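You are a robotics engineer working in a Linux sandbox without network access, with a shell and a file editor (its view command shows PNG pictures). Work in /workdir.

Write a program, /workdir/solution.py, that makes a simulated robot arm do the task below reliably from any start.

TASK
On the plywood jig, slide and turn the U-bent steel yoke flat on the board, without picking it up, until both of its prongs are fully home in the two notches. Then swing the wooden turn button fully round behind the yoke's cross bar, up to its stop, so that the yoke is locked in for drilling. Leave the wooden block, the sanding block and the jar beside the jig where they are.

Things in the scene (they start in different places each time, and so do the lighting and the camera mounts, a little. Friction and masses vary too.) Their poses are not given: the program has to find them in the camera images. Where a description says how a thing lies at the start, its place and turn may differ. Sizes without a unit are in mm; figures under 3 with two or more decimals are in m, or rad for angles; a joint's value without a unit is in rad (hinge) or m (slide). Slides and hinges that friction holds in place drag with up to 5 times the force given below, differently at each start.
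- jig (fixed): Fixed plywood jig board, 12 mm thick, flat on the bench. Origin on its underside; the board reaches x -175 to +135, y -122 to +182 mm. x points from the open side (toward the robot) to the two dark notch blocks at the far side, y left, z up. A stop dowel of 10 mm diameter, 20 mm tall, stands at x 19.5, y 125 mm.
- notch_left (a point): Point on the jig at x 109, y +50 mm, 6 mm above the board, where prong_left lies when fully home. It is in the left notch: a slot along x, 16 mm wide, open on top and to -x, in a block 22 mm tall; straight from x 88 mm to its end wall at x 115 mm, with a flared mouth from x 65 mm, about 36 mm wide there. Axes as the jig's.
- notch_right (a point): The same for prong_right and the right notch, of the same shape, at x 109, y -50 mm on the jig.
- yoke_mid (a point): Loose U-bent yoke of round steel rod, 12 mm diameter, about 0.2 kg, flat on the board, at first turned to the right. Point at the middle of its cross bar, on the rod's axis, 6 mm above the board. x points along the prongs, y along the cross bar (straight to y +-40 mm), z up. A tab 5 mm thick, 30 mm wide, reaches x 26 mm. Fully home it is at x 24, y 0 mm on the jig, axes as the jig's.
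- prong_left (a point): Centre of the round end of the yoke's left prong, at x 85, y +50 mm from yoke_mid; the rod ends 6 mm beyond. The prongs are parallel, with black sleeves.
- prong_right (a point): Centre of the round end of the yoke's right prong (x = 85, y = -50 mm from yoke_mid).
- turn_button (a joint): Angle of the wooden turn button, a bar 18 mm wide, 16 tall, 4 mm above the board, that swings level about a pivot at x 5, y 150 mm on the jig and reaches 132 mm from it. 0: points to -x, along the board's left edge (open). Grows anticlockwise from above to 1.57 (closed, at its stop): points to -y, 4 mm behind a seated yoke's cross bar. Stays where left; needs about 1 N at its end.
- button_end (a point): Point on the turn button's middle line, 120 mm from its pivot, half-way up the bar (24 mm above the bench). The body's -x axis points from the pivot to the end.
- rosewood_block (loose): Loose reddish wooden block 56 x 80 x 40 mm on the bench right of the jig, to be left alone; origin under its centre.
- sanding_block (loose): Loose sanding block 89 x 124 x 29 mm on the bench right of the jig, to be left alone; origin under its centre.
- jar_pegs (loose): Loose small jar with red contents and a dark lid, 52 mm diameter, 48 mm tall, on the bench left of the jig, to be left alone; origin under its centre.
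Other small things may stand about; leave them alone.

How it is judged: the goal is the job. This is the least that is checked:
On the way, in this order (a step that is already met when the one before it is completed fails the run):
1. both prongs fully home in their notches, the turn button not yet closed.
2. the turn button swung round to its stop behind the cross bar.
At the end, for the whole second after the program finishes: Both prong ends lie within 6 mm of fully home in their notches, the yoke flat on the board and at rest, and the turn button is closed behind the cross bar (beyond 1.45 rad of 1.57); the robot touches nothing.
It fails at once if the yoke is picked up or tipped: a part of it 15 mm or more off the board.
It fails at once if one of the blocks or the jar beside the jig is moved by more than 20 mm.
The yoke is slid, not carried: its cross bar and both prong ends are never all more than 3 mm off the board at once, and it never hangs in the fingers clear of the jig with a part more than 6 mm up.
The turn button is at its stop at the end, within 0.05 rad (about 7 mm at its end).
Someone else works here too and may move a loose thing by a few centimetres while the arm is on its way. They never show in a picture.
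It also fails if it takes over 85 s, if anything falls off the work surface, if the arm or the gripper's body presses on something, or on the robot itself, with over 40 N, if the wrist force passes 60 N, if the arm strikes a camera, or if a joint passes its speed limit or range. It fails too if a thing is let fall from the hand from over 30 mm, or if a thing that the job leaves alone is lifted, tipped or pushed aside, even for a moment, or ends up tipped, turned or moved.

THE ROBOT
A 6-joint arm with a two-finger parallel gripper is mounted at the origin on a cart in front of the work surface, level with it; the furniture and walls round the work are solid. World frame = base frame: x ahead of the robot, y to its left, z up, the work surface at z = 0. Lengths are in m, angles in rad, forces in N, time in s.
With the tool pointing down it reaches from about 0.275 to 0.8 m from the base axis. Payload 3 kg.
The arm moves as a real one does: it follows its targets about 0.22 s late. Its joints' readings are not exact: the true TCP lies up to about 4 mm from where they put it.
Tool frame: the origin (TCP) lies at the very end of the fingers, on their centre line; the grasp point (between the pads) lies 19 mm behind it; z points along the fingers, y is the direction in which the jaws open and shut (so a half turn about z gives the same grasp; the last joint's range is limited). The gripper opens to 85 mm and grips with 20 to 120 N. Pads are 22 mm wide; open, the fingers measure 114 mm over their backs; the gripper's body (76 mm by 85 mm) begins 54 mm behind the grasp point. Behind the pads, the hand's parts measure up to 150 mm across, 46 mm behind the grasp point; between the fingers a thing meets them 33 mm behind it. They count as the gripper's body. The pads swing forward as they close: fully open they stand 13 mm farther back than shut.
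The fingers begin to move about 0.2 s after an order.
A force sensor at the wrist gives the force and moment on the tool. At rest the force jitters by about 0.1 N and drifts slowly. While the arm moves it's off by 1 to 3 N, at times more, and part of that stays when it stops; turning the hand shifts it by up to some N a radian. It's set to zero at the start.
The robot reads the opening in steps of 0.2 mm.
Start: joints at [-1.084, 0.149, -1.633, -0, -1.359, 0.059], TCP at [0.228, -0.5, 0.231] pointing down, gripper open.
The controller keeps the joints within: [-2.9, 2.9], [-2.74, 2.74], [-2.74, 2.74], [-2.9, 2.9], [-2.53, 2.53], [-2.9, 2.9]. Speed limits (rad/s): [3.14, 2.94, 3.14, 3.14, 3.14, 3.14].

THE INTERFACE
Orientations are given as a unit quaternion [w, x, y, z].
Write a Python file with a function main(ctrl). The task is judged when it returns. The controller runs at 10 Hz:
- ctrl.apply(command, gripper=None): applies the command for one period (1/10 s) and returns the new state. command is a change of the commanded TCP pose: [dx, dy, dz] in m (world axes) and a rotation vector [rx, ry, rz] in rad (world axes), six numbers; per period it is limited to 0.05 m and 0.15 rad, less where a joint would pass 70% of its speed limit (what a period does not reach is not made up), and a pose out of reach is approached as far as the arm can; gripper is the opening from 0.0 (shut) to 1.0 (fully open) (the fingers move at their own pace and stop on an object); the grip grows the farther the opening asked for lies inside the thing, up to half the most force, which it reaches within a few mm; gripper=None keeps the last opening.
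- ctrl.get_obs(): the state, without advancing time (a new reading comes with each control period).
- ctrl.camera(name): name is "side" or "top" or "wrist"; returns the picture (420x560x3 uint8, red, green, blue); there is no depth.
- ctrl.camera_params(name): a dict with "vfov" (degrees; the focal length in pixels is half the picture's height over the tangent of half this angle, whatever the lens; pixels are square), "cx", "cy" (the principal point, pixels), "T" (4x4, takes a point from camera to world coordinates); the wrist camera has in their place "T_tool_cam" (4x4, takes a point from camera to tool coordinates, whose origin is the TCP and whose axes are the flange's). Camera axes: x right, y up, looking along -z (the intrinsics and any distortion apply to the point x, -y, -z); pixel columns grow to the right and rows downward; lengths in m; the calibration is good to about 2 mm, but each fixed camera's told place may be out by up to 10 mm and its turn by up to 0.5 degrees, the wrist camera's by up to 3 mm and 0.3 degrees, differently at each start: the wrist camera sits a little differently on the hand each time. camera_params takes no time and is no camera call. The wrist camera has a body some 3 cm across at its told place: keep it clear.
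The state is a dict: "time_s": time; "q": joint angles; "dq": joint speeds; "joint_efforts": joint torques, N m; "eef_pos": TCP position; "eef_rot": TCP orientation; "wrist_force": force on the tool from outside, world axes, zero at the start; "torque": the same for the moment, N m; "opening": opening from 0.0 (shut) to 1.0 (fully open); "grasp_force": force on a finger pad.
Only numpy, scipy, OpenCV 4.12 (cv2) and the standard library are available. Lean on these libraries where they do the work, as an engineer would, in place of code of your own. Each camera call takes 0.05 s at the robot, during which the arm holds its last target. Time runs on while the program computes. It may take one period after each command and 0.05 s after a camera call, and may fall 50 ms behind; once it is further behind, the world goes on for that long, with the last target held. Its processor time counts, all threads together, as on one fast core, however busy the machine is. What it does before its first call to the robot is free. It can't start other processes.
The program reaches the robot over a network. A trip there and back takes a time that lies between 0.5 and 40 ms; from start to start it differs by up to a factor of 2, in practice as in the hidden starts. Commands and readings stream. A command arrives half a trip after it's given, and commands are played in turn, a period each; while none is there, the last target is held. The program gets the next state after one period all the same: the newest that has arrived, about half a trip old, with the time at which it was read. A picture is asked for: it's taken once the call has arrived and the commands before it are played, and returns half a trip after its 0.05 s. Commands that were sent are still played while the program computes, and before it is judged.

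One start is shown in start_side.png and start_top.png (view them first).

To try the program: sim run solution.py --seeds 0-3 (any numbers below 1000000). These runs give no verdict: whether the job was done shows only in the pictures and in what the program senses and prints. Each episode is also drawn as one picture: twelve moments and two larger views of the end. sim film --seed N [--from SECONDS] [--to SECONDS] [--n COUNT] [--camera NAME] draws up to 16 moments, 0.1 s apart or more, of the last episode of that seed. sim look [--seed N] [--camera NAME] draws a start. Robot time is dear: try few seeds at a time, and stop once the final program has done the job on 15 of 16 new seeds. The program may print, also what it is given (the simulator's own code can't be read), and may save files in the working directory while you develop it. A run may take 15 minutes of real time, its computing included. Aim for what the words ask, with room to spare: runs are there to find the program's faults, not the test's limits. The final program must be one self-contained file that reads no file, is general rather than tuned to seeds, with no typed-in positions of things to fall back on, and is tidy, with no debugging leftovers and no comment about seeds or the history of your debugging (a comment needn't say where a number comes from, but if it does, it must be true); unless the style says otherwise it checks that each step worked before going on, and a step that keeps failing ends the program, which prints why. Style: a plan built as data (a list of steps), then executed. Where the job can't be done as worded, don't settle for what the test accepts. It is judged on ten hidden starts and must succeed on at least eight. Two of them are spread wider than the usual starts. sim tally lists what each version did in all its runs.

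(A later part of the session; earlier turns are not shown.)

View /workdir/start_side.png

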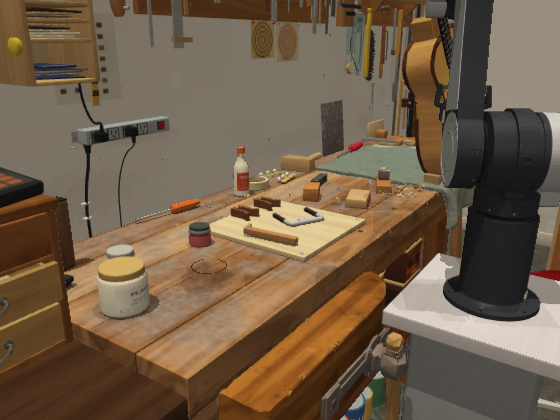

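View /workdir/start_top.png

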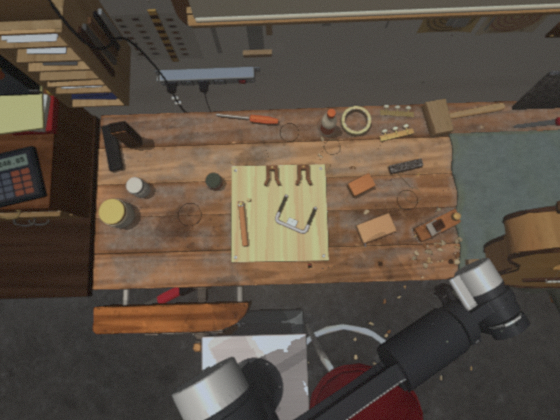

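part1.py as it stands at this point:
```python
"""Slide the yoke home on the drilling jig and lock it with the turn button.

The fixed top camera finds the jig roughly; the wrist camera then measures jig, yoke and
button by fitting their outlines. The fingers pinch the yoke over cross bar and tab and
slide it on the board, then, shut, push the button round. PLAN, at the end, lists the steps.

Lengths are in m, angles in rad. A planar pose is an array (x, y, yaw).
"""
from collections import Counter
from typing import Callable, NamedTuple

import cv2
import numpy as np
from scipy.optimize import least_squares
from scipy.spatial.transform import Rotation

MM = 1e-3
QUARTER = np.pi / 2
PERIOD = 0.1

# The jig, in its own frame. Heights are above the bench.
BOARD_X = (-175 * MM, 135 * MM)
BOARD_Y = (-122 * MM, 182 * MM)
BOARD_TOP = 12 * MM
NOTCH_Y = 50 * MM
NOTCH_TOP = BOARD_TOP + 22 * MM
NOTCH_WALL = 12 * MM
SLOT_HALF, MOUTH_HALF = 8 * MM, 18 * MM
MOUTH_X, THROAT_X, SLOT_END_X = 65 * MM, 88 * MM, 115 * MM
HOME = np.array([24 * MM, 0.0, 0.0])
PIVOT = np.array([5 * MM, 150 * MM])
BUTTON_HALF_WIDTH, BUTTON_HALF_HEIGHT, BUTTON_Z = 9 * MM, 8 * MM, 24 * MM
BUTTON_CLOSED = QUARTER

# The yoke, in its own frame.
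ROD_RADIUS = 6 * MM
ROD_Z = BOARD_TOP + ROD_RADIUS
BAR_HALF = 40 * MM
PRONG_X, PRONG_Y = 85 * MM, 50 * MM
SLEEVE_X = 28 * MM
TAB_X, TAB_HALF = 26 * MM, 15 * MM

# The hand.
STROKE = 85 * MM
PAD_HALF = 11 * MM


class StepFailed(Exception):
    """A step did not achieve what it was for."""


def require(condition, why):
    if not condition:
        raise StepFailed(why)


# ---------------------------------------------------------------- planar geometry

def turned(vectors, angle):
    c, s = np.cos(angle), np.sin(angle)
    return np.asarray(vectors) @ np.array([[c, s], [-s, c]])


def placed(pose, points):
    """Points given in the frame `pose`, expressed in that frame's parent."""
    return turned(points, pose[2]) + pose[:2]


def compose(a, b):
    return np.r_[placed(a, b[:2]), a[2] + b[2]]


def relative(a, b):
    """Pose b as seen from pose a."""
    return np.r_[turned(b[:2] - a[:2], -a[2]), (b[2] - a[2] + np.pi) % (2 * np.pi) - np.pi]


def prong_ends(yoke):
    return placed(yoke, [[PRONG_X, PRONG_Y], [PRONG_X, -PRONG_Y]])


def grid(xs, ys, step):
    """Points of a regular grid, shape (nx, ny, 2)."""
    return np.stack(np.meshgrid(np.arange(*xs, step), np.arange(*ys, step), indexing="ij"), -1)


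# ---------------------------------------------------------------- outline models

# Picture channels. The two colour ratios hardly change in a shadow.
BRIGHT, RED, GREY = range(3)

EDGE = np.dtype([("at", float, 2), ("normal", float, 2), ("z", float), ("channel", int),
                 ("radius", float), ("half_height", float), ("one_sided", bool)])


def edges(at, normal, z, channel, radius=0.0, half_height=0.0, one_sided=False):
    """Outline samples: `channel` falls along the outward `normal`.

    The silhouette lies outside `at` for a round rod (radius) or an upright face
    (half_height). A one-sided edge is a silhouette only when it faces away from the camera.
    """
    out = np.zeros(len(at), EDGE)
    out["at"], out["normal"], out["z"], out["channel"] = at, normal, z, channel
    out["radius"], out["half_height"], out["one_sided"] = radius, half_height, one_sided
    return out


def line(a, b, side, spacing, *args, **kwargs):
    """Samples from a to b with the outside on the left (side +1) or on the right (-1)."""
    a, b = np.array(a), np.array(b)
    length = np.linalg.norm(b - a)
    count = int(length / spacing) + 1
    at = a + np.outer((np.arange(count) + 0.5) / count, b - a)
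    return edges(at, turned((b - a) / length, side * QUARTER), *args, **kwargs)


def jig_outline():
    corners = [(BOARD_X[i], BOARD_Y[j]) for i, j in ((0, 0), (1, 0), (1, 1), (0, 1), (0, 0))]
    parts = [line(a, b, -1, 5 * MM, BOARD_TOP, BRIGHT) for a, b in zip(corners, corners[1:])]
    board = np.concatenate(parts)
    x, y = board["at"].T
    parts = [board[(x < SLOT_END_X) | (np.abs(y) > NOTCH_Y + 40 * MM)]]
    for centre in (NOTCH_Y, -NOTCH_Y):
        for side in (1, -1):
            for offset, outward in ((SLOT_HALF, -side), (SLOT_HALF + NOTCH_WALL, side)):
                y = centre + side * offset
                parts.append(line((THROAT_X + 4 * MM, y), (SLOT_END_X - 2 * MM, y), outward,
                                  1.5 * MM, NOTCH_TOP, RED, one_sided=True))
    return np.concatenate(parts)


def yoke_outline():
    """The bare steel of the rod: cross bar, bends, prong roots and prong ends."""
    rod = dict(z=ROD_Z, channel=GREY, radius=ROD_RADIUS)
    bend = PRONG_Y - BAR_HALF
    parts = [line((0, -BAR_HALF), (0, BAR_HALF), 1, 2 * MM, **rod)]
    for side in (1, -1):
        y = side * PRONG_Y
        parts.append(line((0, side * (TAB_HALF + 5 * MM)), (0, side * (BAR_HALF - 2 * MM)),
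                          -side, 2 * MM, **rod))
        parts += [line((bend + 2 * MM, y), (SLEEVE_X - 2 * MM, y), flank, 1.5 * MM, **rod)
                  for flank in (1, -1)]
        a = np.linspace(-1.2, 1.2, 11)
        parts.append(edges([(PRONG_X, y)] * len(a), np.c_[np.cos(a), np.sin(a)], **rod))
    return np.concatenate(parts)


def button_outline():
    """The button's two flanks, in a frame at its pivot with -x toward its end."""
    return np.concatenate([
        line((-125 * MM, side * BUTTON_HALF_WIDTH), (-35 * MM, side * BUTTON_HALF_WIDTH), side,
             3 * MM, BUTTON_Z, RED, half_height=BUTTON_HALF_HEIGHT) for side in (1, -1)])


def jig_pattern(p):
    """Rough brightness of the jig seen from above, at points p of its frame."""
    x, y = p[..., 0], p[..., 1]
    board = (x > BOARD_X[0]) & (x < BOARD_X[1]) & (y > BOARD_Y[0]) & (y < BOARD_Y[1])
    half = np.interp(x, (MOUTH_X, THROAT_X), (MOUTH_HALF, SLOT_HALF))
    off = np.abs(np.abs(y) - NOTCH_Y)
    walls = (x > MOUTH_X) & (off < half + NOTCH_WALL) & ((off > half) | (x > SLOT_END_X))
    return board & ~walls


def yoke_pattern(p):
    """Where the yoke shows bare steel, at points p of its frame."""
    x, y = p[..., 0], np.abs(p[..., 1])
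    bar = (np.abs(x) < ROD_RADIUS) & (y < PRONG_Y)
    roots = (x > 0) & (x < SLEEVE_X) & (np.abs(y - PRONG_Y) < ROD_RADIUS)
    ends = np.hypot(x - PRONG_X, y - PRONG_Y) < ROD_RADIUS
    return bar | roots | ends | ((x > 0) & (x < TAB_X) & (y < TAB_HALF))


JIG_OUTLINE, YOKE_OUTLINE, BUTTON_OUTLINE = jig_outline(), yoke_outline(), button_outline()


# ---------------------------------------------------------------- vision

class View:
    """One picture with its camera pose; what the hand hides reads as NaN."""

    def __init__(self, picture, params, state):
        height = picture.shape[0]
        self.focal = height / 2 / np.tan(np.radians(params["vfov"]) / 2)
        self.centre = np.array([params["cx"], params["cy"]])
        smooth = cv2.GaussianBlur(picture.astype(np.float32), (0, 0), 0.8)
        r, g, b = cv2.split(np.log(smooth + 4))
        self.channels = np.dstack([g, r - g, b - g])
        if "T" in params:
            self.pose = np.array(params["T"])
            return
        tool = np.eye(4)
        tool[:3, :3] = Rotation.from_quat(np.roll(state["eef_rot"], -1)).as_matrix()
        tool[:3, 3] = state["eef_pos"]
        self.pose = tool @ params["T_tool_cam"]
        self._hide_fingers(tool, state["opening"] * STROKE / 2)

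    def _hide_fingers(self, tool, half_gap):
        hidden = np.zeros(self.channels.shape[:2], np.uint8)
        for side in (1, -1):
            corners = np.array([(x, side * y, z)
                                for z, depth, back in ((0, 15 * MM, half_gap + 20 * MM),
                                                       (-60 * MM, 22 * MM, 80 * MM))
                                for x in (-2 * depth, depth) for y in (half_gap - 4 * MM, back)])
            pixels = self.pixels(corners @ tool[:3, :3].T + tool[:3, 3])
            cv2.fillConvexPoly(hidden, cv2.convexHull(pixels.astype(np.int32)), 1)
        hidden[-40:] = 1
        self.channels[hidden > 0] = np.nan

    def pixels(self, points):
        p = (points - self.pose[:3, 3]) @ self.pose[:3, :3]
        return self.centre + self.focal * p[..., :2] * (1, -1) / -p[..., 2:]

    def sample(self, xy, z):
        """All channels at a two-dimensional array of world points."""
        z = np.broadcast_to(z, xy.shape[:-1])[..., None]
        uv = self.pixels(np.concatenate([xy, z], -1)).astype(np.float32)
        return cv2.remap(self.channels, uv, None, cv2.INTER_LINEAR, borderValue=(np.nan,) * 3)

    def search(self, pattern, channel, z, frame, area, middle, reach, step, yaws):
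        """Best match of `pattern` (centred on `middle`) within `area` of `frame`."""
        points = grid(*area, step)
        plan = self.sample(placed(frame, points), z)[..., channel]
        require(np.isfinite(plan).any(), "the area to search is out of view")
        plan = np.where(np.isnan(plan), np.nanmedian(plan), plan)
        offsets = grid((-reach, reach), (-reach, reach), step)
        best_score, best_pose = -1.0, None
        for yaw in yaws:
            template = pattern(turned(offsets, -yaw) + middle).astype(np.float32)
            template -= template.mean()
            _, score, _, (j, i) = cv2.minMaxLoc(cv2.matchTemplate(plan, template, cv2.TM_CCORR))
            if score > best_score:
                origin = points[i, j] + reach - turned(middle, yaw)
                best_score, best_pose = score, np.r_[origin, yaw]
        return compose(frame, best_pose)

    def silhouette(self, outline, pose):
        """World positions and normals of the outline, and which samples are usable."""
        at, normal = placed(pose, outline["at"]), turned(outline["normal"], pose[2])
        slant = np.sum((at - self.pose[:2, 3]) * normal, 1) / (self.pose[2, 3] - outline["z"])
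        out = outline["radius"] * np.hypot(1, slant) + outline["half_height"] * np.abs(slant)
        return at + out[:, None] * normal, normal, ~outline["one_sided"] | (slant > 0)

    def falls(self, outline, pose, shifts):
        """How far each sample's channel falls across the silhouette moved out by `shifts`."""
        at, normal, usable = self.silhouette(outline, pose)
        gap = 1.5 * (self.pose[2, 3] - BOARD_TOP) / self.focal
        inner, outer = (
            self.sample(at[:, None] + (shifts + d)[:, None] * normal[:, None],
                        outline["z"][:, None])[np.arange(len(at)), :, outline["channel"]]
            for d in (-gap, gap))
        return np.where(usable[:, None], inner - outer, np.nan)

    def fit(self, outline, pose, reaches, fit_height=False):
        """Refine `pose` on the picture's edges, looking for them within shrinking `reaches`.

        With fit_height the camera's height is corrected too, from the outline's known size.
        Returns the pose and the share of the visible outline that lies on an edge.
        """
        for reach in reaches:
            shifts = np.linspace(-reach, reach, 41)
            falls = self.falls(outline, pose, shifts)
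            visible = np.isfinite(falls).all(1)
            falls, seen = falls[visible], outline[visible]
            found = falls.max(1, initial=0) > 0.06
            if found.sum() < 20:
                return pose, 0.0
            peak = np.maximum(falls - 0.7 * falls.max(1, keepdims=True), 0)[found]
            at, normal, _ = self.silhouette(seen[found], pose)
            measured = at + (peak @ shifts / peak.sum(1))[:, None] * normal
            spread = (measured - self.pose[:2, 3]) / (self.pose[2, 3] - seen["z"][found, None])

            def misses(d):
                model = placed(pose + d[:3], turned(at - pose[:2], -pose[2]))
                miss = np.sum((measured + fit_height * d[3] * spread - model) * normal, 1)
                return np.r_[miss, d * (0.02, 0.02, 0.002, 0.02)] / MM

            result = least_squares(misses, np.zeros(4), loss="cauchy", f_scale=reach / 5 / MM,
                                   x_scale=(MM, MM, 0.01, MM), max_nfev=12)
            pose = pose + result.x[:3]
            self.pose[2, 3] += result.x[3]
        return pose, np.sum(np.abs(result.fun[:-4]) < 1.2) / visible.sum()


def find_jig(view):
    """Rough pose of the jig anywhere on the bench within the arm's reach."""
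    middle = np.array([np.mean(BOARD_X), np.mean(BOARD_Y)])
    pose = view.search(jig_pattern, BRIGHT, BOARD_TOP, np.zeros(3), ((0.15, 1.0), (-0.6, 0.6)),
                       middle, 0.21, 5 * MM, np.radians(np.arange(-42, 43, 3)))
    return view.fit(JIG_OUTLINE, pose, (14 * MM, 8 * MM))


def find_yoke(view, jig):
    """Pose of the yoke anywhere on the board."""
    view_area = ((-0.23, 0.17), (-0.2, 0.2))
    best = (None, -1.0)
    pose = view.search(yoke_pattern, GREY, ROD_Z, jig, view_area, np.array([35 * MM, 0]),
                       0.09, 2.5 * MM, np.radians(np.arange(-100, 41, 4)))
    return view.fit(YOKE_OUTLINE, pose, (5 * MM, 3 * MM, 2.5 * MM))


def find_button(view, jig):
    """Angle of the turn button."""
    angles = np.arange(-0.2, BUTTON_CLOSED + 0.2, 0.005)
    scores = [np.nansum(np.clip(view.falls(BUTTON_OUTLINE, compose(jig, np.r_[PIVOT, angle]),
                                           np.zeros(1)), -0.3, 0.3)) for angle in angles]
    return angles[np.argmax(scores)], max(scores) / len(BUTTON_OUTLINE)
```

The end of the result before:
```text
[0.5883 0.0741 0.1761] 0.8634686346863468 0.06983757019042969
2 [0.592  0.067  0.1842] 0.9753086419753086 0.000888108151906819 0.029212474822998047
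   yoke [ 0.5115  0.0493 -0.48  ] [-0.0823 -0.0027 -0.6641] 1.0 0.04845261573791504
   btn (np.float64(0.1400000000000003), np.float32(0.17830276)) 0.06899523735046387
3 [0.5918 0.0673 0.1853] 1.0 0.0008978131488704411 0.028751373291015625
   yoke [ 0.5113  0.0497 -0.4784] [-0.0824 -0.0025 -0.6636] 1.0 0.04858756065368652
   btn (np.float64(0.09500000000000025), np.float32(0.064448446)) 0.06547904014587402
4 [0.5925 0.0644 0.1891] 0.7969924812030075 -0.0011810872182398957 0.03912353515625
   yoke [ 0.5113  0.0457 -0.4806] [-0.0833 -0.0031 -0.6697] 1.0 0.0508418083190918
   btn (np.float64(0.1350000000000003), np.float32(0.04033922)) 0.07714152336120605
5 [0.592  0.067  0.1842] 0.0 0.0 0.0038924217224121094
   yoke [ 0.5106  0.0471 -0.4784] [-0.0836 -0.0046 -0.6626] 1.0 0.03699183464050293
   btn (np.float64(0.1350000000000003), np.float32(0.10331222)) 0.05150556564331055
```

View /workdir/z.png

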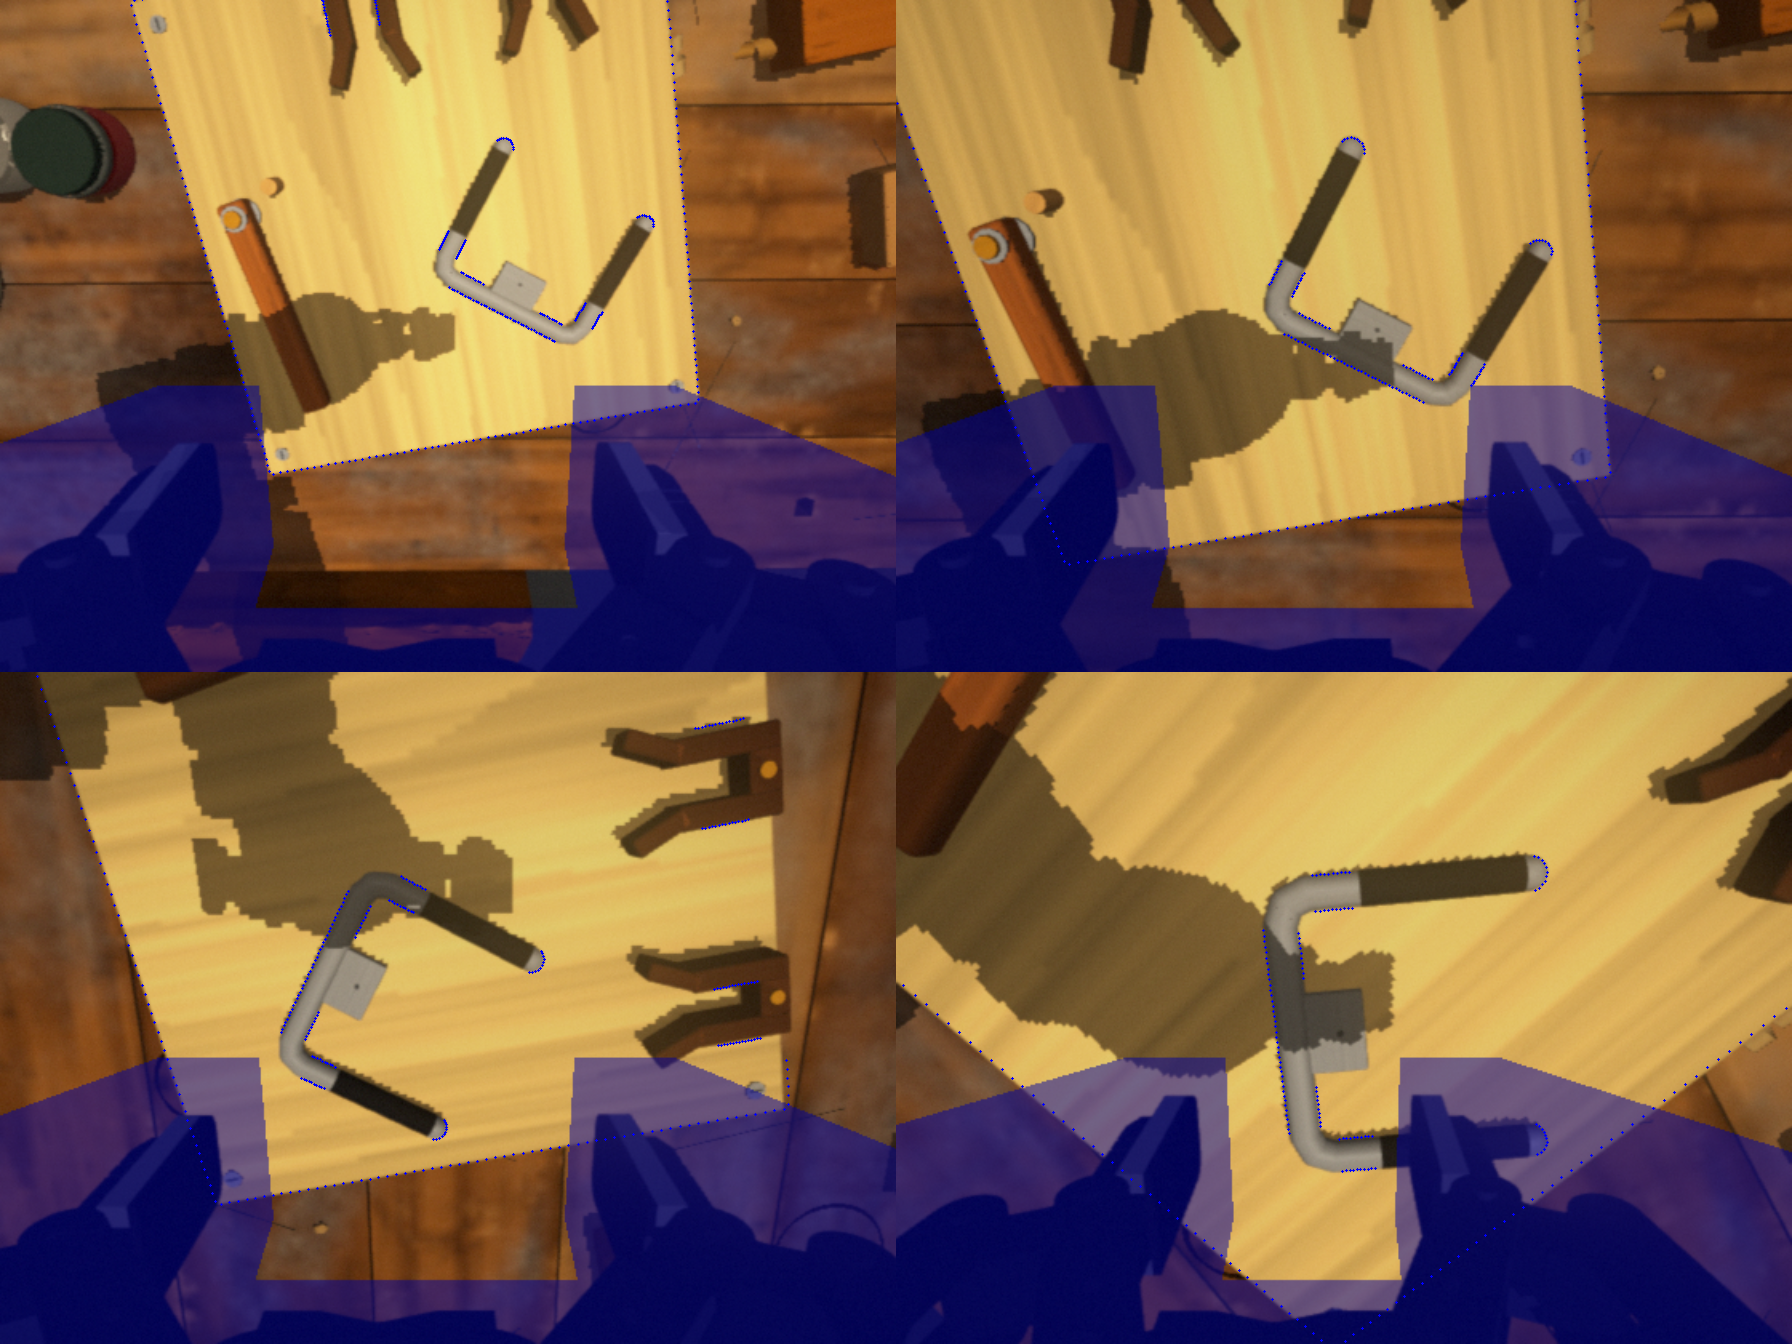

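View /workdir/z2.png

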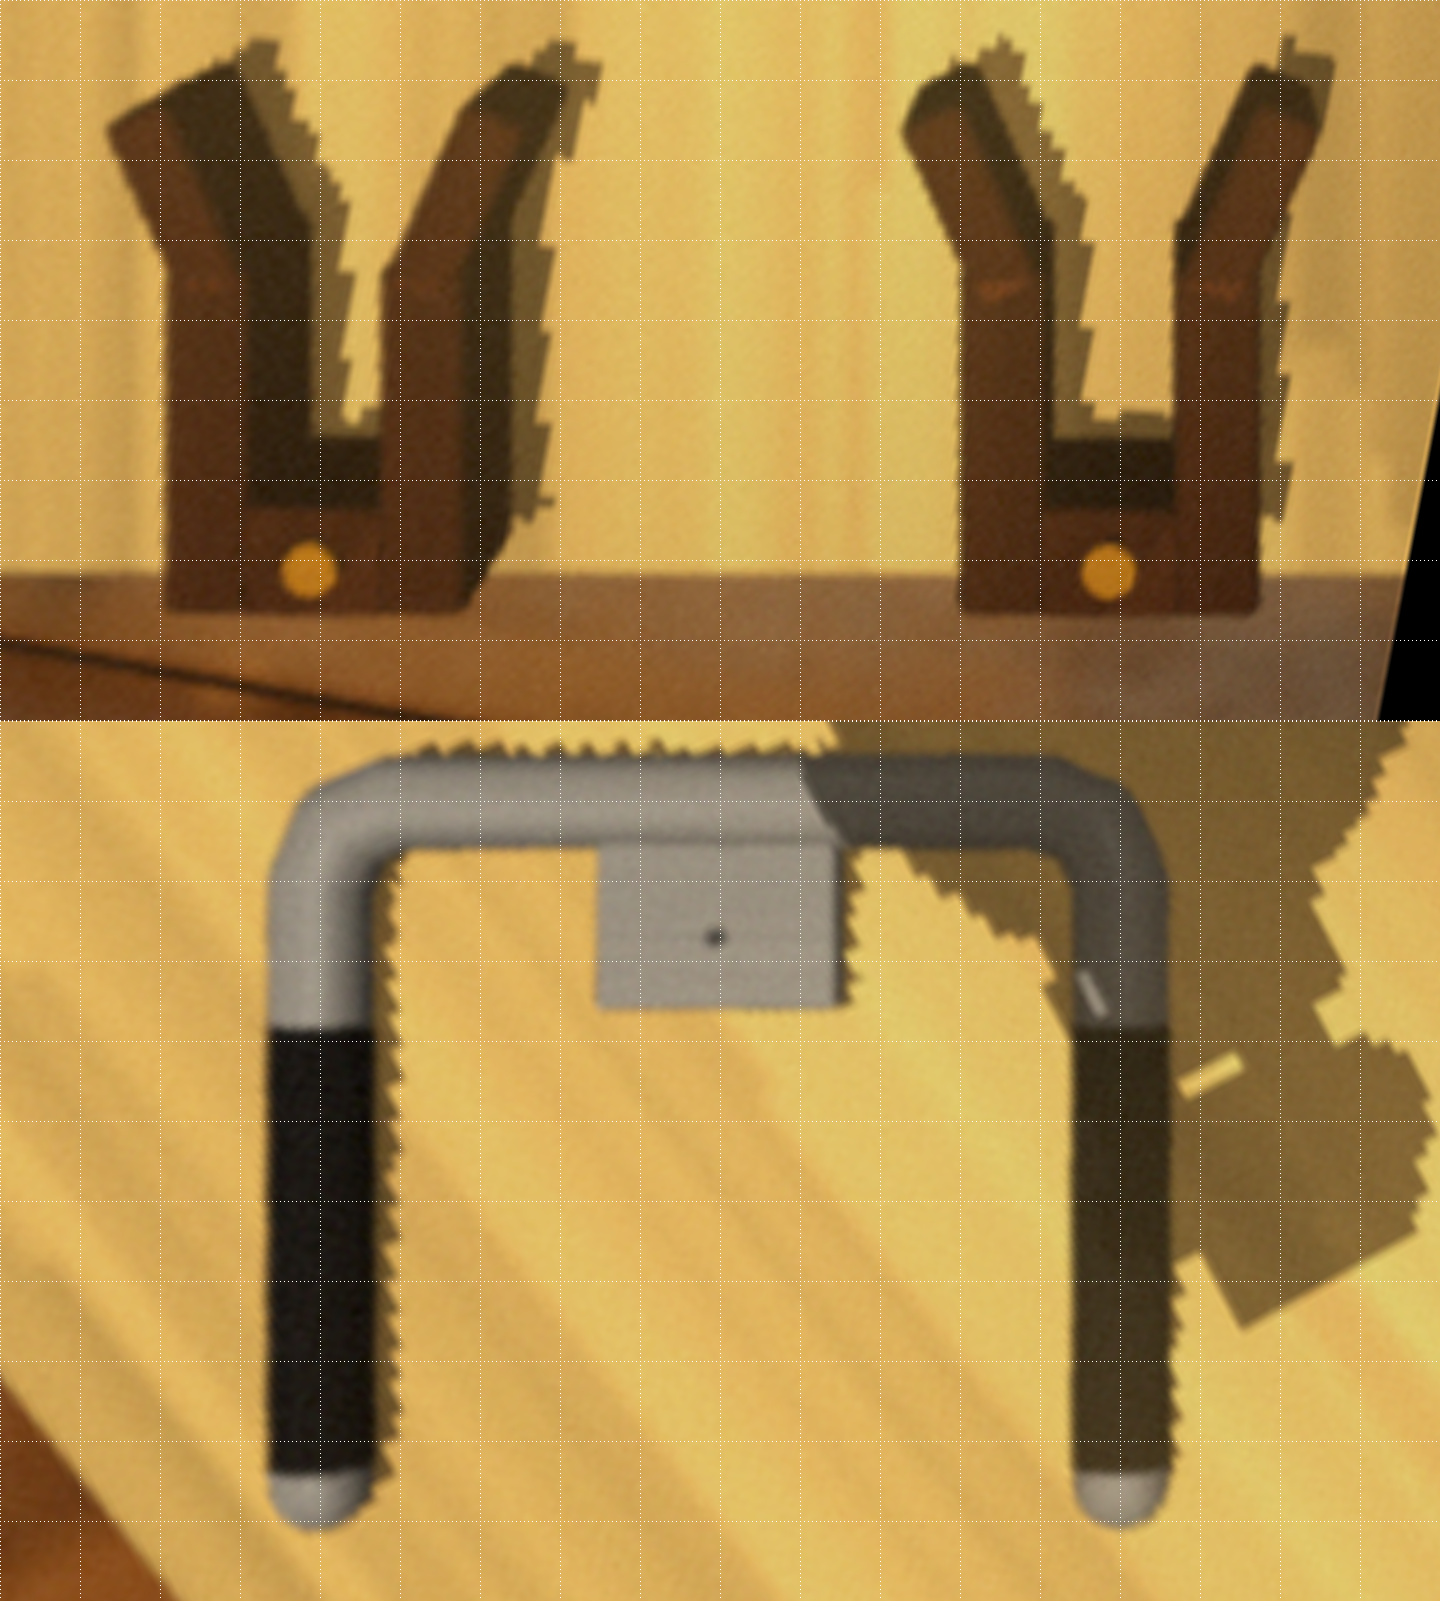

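```bash
cd /workdir; python3 - <<'E'
s=open('part1.py').read()
s=s.replace("NOTCH_WALL = 12 * MM","NOTCH_WALL = 10 * MM")
s=s.replace("(np.abs(y) > NOTCH_Y + 40 * MM)]]","(np.abs(np.abs(y) - NOTCH_Y) > 32 * MM)]]")
s=s.replace('''PAD_HALF = 11 * MM
''','''PAD_HALF = 11 * MM
PINCH = np.array([(TAB_X - ROD_RADIUS) / 2, 0.0, QUARTER])  # the hand's pose on the yoke
PINCH_WIDTH = TAB_X + ROD_RADIUS
STRADDLE_GAP = PINCH_WIDTH + 20 * MM
SQUEEZE = 2 * MM
TIP_CLEARANCE = 2 * MM  # finger ends above the board while they slide the yoke
PUSH_RADIUS = 112 * MM  # where the fingers push the button, from its pivot

# Where the hand takes its pictures from: planar pose on the jig or yoke, and height.
OVERVIEW = (np.array([-20 * MM, 35 * MM, QUARTER]), 0.32)
NOTCH_VIEW = (np.array([75 * MM, -40 * MM, QUARTER]), 0.12)
YOKE_VIEW = (np.array([30 * MM, -50 * MM, QUARTER]), 0.12)
BUTTON_VIEW = (np.array([-20 * MM, 40 * MM, 0.0]), 0.2)
HOVER_Z = ROD_Z + ROD_RADIUS + 9 * MM
TRAVEL_Z = 0.09

CONTACT_FORCE = 2.5
SEATING_FORCE = 8.0
STOP_FORCE = 5.0  # over the button's own drag
JAM_FORCE = 25.0
HOME_TOLERANCE = 2.5 * MM
BUTTON_TOLERANCE = 0.025
MIN_MATCH = 0.6  # share of an outline that must lie on edges of the picture
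TRIES = 3
LAST_START = 76.0  # no step is begun later than this, s
''')
s=s.replace('''def grid(''','''def pad_setback(gap):
    """How far the finger ends stand behind the TCP; the pads swing on an arc."""
    return 13 * MM * (gap / STROKE) ** 3


def grid(''')
a=s.index("            corners = np.array([(x, side"); b=s.index("            pixels = self.pixels(corners")
s=s[:a]+'''            sections = ((-pad_setback(2 * half_gap), 14 * MM, half_gap + 14 * MM),
                        (-60 * MM, 20 * MM, 80 * MM))
            corners = np.array([(x, side * y, z) for z, depth, back in sections
                                for x in (-2 * depth, depth) for y in (half_gap - 4 * MM, back)])
'''+s[b:]
s=s.replace("fit_height=False","fit_height=True")
s=s[:s.index("def find_jig")]
s+='''def find_jig(view):
    """Rough pose of the jig anywhere on the bench within the arm's reach."""
    middle = np.array([np.mean(BOARD_X), np.mean(BOARD_Y)])
    pose = view.search(jig_pattern, BRIGHT, BOARD_TOP, np.zeros(3), ((0.15, 1.0), (-0.6, 0.6)),
                       middle, 0.21, 5 * MM, np.radians(np.arange(-42, 43, 3)))
    pose, match = view.fit(JIG_OUTLINE, pose, (14 * MM, 8 * MM), fit_height=False)
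    require(match > MIN_MATCH, f"no jig in the top picture (match {match:.2f})")
    return pose


def refine_jig(view, guess, reaches):
    pose, match = view.fit(JIG_OUTLINE, guess, reaches + (4 * MM, 3 * MM))
    require(match > MIN_MATCH, f"the jig's outline does not fit (match {match:.2f})")
    return pose


def refine_yoke(view, guess, fit_height=True):
    pose, match = view.fit(YOKE_OUTLINE, guess, (6 * MM, 3 * MM, 2.5 * MM), fit_height)
    require(match > MIN_MATCH, f"the yoke is not where expected (match {match:.2f})")
    return pose


def find_yoke(view, jig):
    """Pose of the yoke anywhere on the board."""
    guess = view.search(yoke_pattern, GREY, ROD_Z, jig, ((-0.25, 0.19), (-0.22, 0.22)),
                        np.array([35 * MM, 0]), 0.09, 2.5 * MM,
                        np.radians(np.arange(-100, 41, 4)))
    return refine_yoke(view, guess, fit_height=False)


def button_pose(jig, angle):
    return compose(jig, np.r_[PIVOT, angle])


def find_button(view, jig):
    """Angle of the turn button."""
    angles = np.arange(-0.15, BUTTON_CLOSED + 0.1, 0.015)
    scores = [np.nansum(view.falls(BUTTON_OUTLINE, button_pose(jig, angle),
                                   np.array([-MM, MM])).clip(-0.3, 0.3)) for angle in angles]
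    pose, match = view.fit(BUTTON_OUTLINE, button_pose(jig, angles[np.argmax(scores)]),
                           (4 * MM, 3 * MM), fit_height=False)
    require(match > MIN_MATCH, f"the turn button was not found (match {match:.2f})")
    x, y = PIVOT - placed(relative(jig, pose), [-PUSH_RADIUS, 0])
    return np.arctan2(y, x)
'''
open('part1.py','w').write(s)
E
cat > part2.py <<'E'


# ---------------------------------------------------------------- motion

class Arm:
    """Moves the downward-pointing hand. A hand pose is (x, y, yaw, z)."""

    def __init__(self, ctrl):
        self.ctrl = ctrl
        self.state = ctrl.get_obs()
        tool = Rotation.from_quat(np.roll(self.state["eef_rot"], -1))
        x, y, z = self.state["eef_pos"]
        ahead = tool.apply([1, 0, 0])
        self.target = np.array([x, y, np.arctan2(ahead[1], ahead[0]), z])
        upright = Rotation.from_euler("xz", [np.pi, self.target[2]])
        self.state = ctrl.apply(np.r_[0, 0, 0, (upright * tool.inv()).as_rotvec()])

    @property
    def pose(self):
        """The hand pose as the joints report it."""
        x, y, z = self.state["eef_pos"]
        ahead = Rotation.from_quat(np.roll(self.state["eef_rot"], -1)).apply([1, 0, 0])
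        return np.array([x, y, np.arctan2(ahead[1], ahead[0]), z])

    @property
    def force(self):
        return np.array(self.state["wrist_force"])

    @property
    def gap(self):
        return self.state["opening"] * STROKE

    def step(self, target):
        dx, dy, dyaw, dz = target - self.target
        self.state = self.ctrl.apply([dx, dy, dz, 0, 0, dyaw])
        self.target = np.array(target)

    def wait(self, seconds):
        """Hold still; returns the force at the end, averaged over a few readings."""
        forces = []
        for _ in range(round(seconds / PERIOD)):
            self.step(self.target)
            forces.append(self.force)
        return np.mean(forces[-3:], 0)

    def set_gap(self, gap, wait=True):
        """Order an opening and, if asked, wait until the fingers have come to rest."""
        self.state = self.ctrl.apply(np.zeros(6), gap / STROKE)
        if wait:
            self.wait(0.4)
            for _ in range(20):
                before = self.gap
                self.wait(0.2)
                if abs(self.gap - before) < 0.3 * MM:
                    break

    def follow(self, path, seconds):
        """Run path(0..1) with a smooth start and stop; back off if something is in the way."""
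        rest = self.force
        for phase in np.linspace(0, np.pi, int(seconds / PERIOD) + 4)[1:]:
            self.step(path((1 - np.cos(phase)) / 2))
            load = np.linalg.norm(self.force - rest)
            if load > JAM_FORCE:
                self.step(np.r_[self.pose[:2], self.target[2], self.pose[3]])
                raise StepFailed(f"the hand met {load:.0f} N on its way")

    def move(self, planar, z, speed=0.25, turn_rate=0.85):
        """Straight move at the given mean speeds."""
        start, change = self.target, np.r_[planar, z] - self.target
        seconds = max(np.linalg.norm(change[[0, 1, 3]]) / speed, abs(change[2]) / turn_rate)
        self.follow(lambda s: start + s * change, seconds)

    def move_z(self, z, speed=0.12):
        self.move(self.target[:3], z, speed)

    def feel(self, direction, distance, speed, limit, rest):
        """Creep along a world direction until the force against it is `limit` over `rest`.

        Returns the hand pose at contact, with the load taken off again, or None.
        """
        stride = np.insert(direction, 2, 0.0) * speed * PERIOD
        for _ in range(int(distance / (speed * PERIOD))):
            self.step(self.target + stride)
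            if (rest - self.force) @ direction > limit:
                contact = self.pose
                lead = (self.target - contact)[[0, 1, 3]] @ direction
                self.step(self.target - np.insert(direction, 2, 0.0) * (lead + 1.5 * MM))
                return contact
        return None

    def look(self, camera="wrist"):
        """Let the arm settle and take a picture."""
        if camera == "wrist":
            self.wait(0.6)
        return View(self.ctrl.camera(camera), self.ctrl.camera_params(camera), self.state)


# ---------------------------------------------------------------- the job

class Job:
    """What is known of the scene, and the steps that work on it."""

    def __init__(self, ctrl):
        self.arm = Arm(ctrl)
        self.jig = None      # world pose
        self.yoke = None     # world pose, as last seen
        self.button = None   # angle, as last seen
        self.board_z = None  # TCP height at which shut fingers touch the board
        self.grip = None     # the hand's pose in the frame of the yoke it holds

    def look_from(self, frame, viewpoint):
        self.arm.move(compose(frame, viewpoint[0]), viewpoint[1])
        return self.arm.look()

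    def slide(self, yoke_on_jig, speed):
        """Move the held yoke to a pose on the jig."""
        hand = compose(compose(self.jig, yoke_on_jig), self.grip)
        self.arm.move(hand, self.arm.target[3], speed, turn_rate=0.35)

    def let_go(self):
        """Open the fingers if they hold the yoke, and rise clear of the jig."""
        if self.grip is not None:
            self.arm.set_gap(STRADDLE_GAP)
            self.grip = None
        if self.arm.target[3] < TRAVEL_Z:
            self.arm.move_z(TRAVEL_Z)

    def require_seated(self, view, jig):
        self.yoke = refine_yoke(view, compose(jig, HOME), fit_height=False)
        miss = np.linalg.norm(prong_ends(relative(jig, self.yoke)) - prong_ends(HOME), axis=1)
        require(miss.max() < HOME_TOLERANCE, f"a prong is {miss.max() / MM:.1f} mm from home")
        return f"prongs {miss[0] / MM:.1f} and {miss[1] / MM:.1f} mm from home"

    def locate_jig(self):
        self.jig = find_jig(self.arm.look("top"))

    def survey(self):
        self.arm.set_gap(STROKE, wait=False)
        view = self.look_from(self.jig, OVERVIEW)
        self.jig = refine_jig(view, self.jig, (25 * MM, 10 * MM))
        self.button = find_button(view, self.jig)
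        require(self.button < 0.7, f"the button is in the yoke's way ({self.button:.2f} rad)")
        self.yoke = find_yoke(view, self.jig)

    def measure_notches(self):
        """Seen close up and with the hand turned as for the insertion, so that the errors
        of the camera's mount are the same for the notches as for the held yoke."""
        self.jig = refine_jig(self.look_from(self.jig, NOTCH_VIEW), self.jig, (6 * MM,))

    def measure_yoke(self):
        self.yoke = find_yoke(self.look_from(self.yoke, YOKE_VIEW), self.jig)

    def require_yoke_unmoved(self):
        seen = refine_yoke(self.arm.look(), self.yoke)
        shift = relative(self.yoke, seen)
        require(np.hypot(*shift[:2]) < 4 * MM and abs(shift[2]) < 0.08, "the yoke has moved")
        self.yoke = seen

    def straddle_yoke(self):
        """Set the fingers down either side of cross bar and tab, feeling for the board."""
        arm, down = self.arm, np.array([0, 0, -1.0])
        arm.set_gap(STRADDLE_GAP, wait=False)
        arm.move(compose(self.yoke, PINCH), HOVER_Z, speed=0.12)
        self.require_yoke_unmoved()
        rest, setback = arm.wait(0.3), pad_setback(arm.gap)
        early = arm.feel(down, HOVER_Z + setback - BOARD_TOP - 5 * MM, 12 * MM, CONTACT_FORCE, rest)
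        require(early is None, "the fingers came down on something above the board")
        contact = arm.feel(down, 12 * MM, 3 * MM, CONTACT_FORCE, rest)
        require(contact is not None, "the fingers did not find the board")
        self.board_z = contact[3] + setback
        arm.move_z(self.board_z - pad_setback(PINCH_WIDTH) + TIP_CLEARANCE)
        self.require_yoke_unmoved()

    def pinch_yoke(self):
        arm = self.arm
        self.grip = PINCH
        arm.set_gap(PINCH_WIDTH - SQUEEZE)
        require(abs(arm.gap - PINCH_WIDTH) < 2.5 * MM and arm.state["grasp_force"] > 2,
                f"the fingers do not hold the yoke (gap {arm.gap / MM:.1f} mm)")
        self.measure_grip()

    def measure_grip(self):
        view = self.arm.look()
        self.yoke = refine_yoke(view, self.yoke)
        self.grip = relative(self.yoke, self.arm.pose[:3])

    def line_up_yoke(self):
        """Turn the yoke square where its prongs clear the notch blocks, then bring it up."""
        turning_x = MOUTH_X - np.hypot(PRONG_X, PRONG_Y) - ROD_RADIUS - 8 * MM
        x, y, yaw = relative(self.jig, self.yoke)
        if x > turning_x:
            self.slide(np.array([turning_x, y, yaw]), 0.04)
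        ready = np.array([turning_x, 0.0, 0.0])
        self.slide(ready, 0.04)
        self.yoke = compose(self.jig, ready)
        self.measure_grip()
        off = relative(self.jig, self.yoke) - ready
        require(abs(off[1]) < 5 * MM and abs(off[2]) < 0.08, "the yoke slipped in the fingers")

    def push_yoke_home(self):
        arm, ahead = self.arm, np.r_[turned([1, 0], self.jig[2]), 0]
        rest = arm.force
        self.slide(np.array([THROAT_X - PRONG_X - 12 * MM, 0, 0]), 0.04)
        self.slide(HOME - (5 * MM, 0, 0), 0.015)
        contact = arm.feel(ahead, 12 * MM, 4 * MM, SEATING_FORCE, rest)
        require(contact is not None, "the prongs did not meet the notches' end walls")

    def check_yoke(self):
        self.let_go()
        self.arm.set_gap(STROKE, wait=False)
        view = self.look_from(self.jig, NOTCH_VIEW)
        return self.require_seated(view, refine_jig(view, self.jig, ()))

    def pusher(self, angle, standoff=0.0):
        """Planar hand pose with the edge of the shut fingers on the button's outer flank."""
        flank = BUTTON_HALF_WIDTH + PAD_HALF + standoff
        return compose(button_pose(self.jig, angle), np.array([-PUSH_RADIUS, flank, -QUARTER]))

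    def get_behind_button(self):
        arm = self.arm
        arm.set_gap(0.0, wait=False)
        arm.move(self.pusher(self.button, 9 * MM), TRAVEL_Z)
        arm.move_z(BUTTON_Z + BUTTON_HALF_HEIGHT + 8 * MM)
        rest = arm.wait(0.4)
        depth = arm.target[3] - (self.board_z + 7 * MM)
        contact = arm.feel(np.array([0, 0, -1.0]), depth, 15 * MM, 2 * CONTACT_FORCE, rest)
        require(contact is None, "the fingers came down on something beside the button")

    def swing_button(self):
        arm, z = self.arm, self.arm.target[3]
        first, last = self.button, BUTTON_CLOSED - 7 * MM / PUSH_RADIUS
        if first < last:
            arm.move(self.pusher(first), z, speed=0.02)
            arm.follow(lambda s: np.r_[self.pusher(first + s * (last - first)), z],
                       (last - first) / 0.35)
        drag = arm.wait(0.2)
        contact = arm.feel(np.r_[turned([1, 0], self.jig[2]), 0], 18 * MM, 4 * MM,
                           STOP_FORCE, drag)
        arm.move(self.pusher(BUTTON_CLOSED, 12 * MM), z, speed=0.04)
        require(contact is not None, "the button did not meet its stop")

    def check_lock(self):
        self.let_go()
        self.arm.set_gap(STROKE, wait=False)
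        view = self.look_from(self.jig, BUTTON_VIEW)
        jig = refine_jig(view, self.jig, (10 * MM,))
        self.button = find_button(view, jig)
        require(self.button > BUTTON_CLOSED - BUTTON_TOLERANCE,
                f"the button is only at {self.button:.2f} rad")
        return f"button at {self.button:.3f} rad, {self.require_seated(view, jig)}"


class Step(NamedTuple):
    name: str
    action: Callable  # raises StepFailed unless it worked; may return a remark
    retry_from: str   # the step at which to go on after a failure


PLAN = [
    Step("locate jig", Job.locate_jig, "locate jig"),
    Step("survey", Job.survey, "survey"),
    Step("measure notches", Job.measure_notches, "survey"),
    Step("measure yoke", Job.measure_yoke, "survey"),
    Step("straddle yoke", Job.straddle_yoke, "measure yoke"),
    Step("pinch yoke", Job.pinch_yoke, "measure yoke"),
    Step("line up yoke", Job.line_up_yoke, "measure yoke"),
    Step("push yoke home", Job.push_yoke_home, "measure notches"),
    Step("check yoke", Job.check_yoke, "measure yoke"),
    Step("get behind button", Job.get_behind_button, "check lock"),
    Step("swing button", Job.swing_button, "check lock"),
    Step("check lock", Job.check_lock, "get behind button"),
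]


def main(ctrl):
    job = Job(ctrl)
    names = [step.name for step in PLAN]
    failures = Counter()
    index = 0
    while index < len(PLAN):
        step = PLAN[index]
        now = job.arm.state["time_s"]
        if now > LAST_START:
            print(f"Giving up before '{step.name}': out of time.")
            job.let_go()
            return
        try:
            remark = step.action(job)
        except StepFailed as failure:
            print(f"{now:5.1f} s  {step.name}: failed, {failure}")
            failures[step.name] += 1
            job.let_go()
            if failures[step.name] == TRIES:
                print(f"Giving up: '{step.name}' failed {TRIES} times; last, {failure}.")
                return
            index = names.index(step.retry_from)
        else:
            print(f"{now:5.1f} s  {step.name}: {remark or 'ok'}")
            index += 1
    print("The yoke is home and locked.")
E
cat > dbg.py <<'E'

# ---- development logging
import pickle as _p
_main=main
def main(ctrl):
    L=dict(obs=[],img=[],fit=[],steps=[])
    class C:
        def __getattr__(s,n): return getattr(ctrl,n)
        def apply(s,c,g=None):
            o=ctrl.apply(c,g); L['obs'].append((np.array(c,float),g,o)); return o
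        def camera(s,n):
            im=ctrl.camera(n); L['img'].append((n,im,ctrl.camera_params(n),ctrl.get_obs())); return im
    f=View.fit
    def fit(s,o,p,r,fit_height=True):
        z=s.pose[2,3]; q,m=f(s,o,p,r,fit_height)
        L['fit'].append((len(L['img'])-1,{len(JIG_OUTLINE):'jig',len(YOKE_OUTLINE):'yoke'}.get(len(o),'btn'),p,q,m,s.pose[2,3]-z)); return q,m
    View.fit=fit
    for i,st in enumerate(PLAN):
        def w(job,st=st):
            L['steps'].append((st.name,len(L['obs']))); L['job']=job
            return st.action(job)
        PLAN[i]=st._replace(action=w)
    try: _main(C())
    finally:
        j=L.pop('job'); L['jig']=j.jig; L['bz']=j.board_z
        n='d/r_%05d.pkl'%(int(ctrl.camera_params('top')['cx']*1e5)%100000); print(n)
        _p.dump(L,open(n,'wb'))
E
cat > mk.sh <<'E'
cat solution.py dbg.py > dev.py
E
cat part1.py part2.py > solution.py; rm part1.py part2.py; sh mk.sh
cat > an.py <<'E'
import sys,pickle,cv2
from solution import *
np.set_printoptions(precision=2,suppress=True,linewidth=200)
L=pickle.load(open(sys.argv[1],'rb'));J=L['jig'];print('jig',J,'bz',L['bz'])
for i,k,p,q,m,dz in L['fit']: print(i,k,relative(J,q)*1000,'moved',relative(p,q)*1000,'m %.2f dz %.1f'%(m,dz*1e3))
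I=[x[1][...,::-1] for x in L['img']][1:];I+=[I[0]*0]*(-len(I)%3)
cv2.imwrite('z.png',np.vstack([np.hstack(I[i:i+3]) for i in range(0,len(I),3)]))
st=dict((b,a) for a,b in L['steps']);cur=''
c=L['img'][0][3]['eef_pos'].copy()
for i,(u,g,o) in enumerate(L['obs']):
    c=c+u[:3]
    if i in st:
        cur=st[i]
        if len(sys.argv)>2: print('--',cur)
    if any(a in cur for a in sys.argv[2:]):
        f=lambda p:np.r_[turned(p[:2]-J[:2],-J[2]),p[2]]*1000
        print('%.1f'%o['time_s'],f(o['eef_pos']),f(c)-f(o['eef_pos']),'F',np.r_[turned(o['wrist_force'][:2],-J[2]),o['wrist_force'][2]],'T',np.r_[turned(o['torque'][:2],-J[2]),o['torque'][2]],'%.1f %.1f'%(o['opening']*85,o['grasp_force']))
E
sim run dev.py --seeds 3
```

```text
seed 3: stopped at 31.63 s: the program stopped with an error, or used up its computing time (31.63 s, 0.25 s of it while the program computed)
  peaks (forces smoothed over 0.04 s; joint_speed as a share of its limit): {'wrist_N': 59.6, 'joint_speed': 0.28}
  printed:
    Traceback (most recent call last):
      File "/workdir/dev.py", line 645, in main
        remark = step.action(job)
      File "/workdir/dev.py", line 678, in w
        return st.action(job)
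               ~~~~~~~~~^^^^^
      File "/workdir/dev.py", line 551, in line_up_yoke
        self.slide(ready, 0.04)
        ~~~~~~~~~~^^^^^^^^^^^^^
      File "/workdir/dev.py", line 475, in slide
        self.arm.move(hand, self.arm.target[3], speed, turn_rate=0.35)
        ~~~~~~~~~~~~~^^^^^^^^^^^^^^^^^^^^^^^^^^^^^^^^^^^^^^^^^^^^^^^^^
      File "/workdir/dev.py", line 428, in move
        self.follow(lambda s: start + s * change, seconds)
        ~~~~~~~~~~~^^^^^^^^^^^^^^^^^^^^^^^^^^^^^^^^^^^^^^^
      File "/workdir/dev.py", line 422, in follow
        raise StepFailed(f"the hand met {load:.0f} N on its way")
    program.StepFailed: the hand met 36 N on its way
    
    During handling of the above exception, another exception occurred:
    
    Traceback (most recent call last):
      File "/workdir/dev.py", line 680, in main
        try: _main(C())
             ~~~~~^^^^^
      File "/workdir/dev.py", line 649, in main
        job.let_go()
        ~~~~~~~~~~^^
      File "/workdir/dev.py", line 483, in let_go
        self.arm.move_z(TRAVEL_Z)
        ~~~~~~~~~~~~~~~^^^^^^^^^^
      File "/workdir/dev.py", line 431, in move_z
        self.move(self.target[:3], z, speed)
        ~~~~~~~~~^^^^^^^^^^^^^^^^^^^^^^^^^^^
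      File "/workdir/dev.py", line 428, in move
        self.follow(lambda s: start + s * change, seconds)
        ~~~~~~~~~~~^^^^^^^^^^^^^^^^^^^^^^^^^^^^^^^^^^^^^^^
      File "/workdir/dev.py", line 422, in follow
        raise StepFailed(f"the hand met {load:.0f} N on its way")
    program.StepFailed: the hand met 27 N on its way
      0.1 s  locate jig: ok
      0.1 s  survey: ok
      4.4 s  measure notches: ok
      6.4 s  measure yoke: ok
      8.3 s  straddle yoke: ok
     15.8 s  pinch yoke: ok
     17.2 s  line up yoke: failed, the hand met 26 N on its way
     19.6 s  measure yoke: ok
     20.6 s  straddle yoke: ok
     28.2 s  pinch yoke: ok
     29.5 s  line up yoke: failed, the hand met 36 N on its way
    d/r_24429.pkl
seed 3 drawn, picture: /workdir/pics/film_3_3.png
1 run
```

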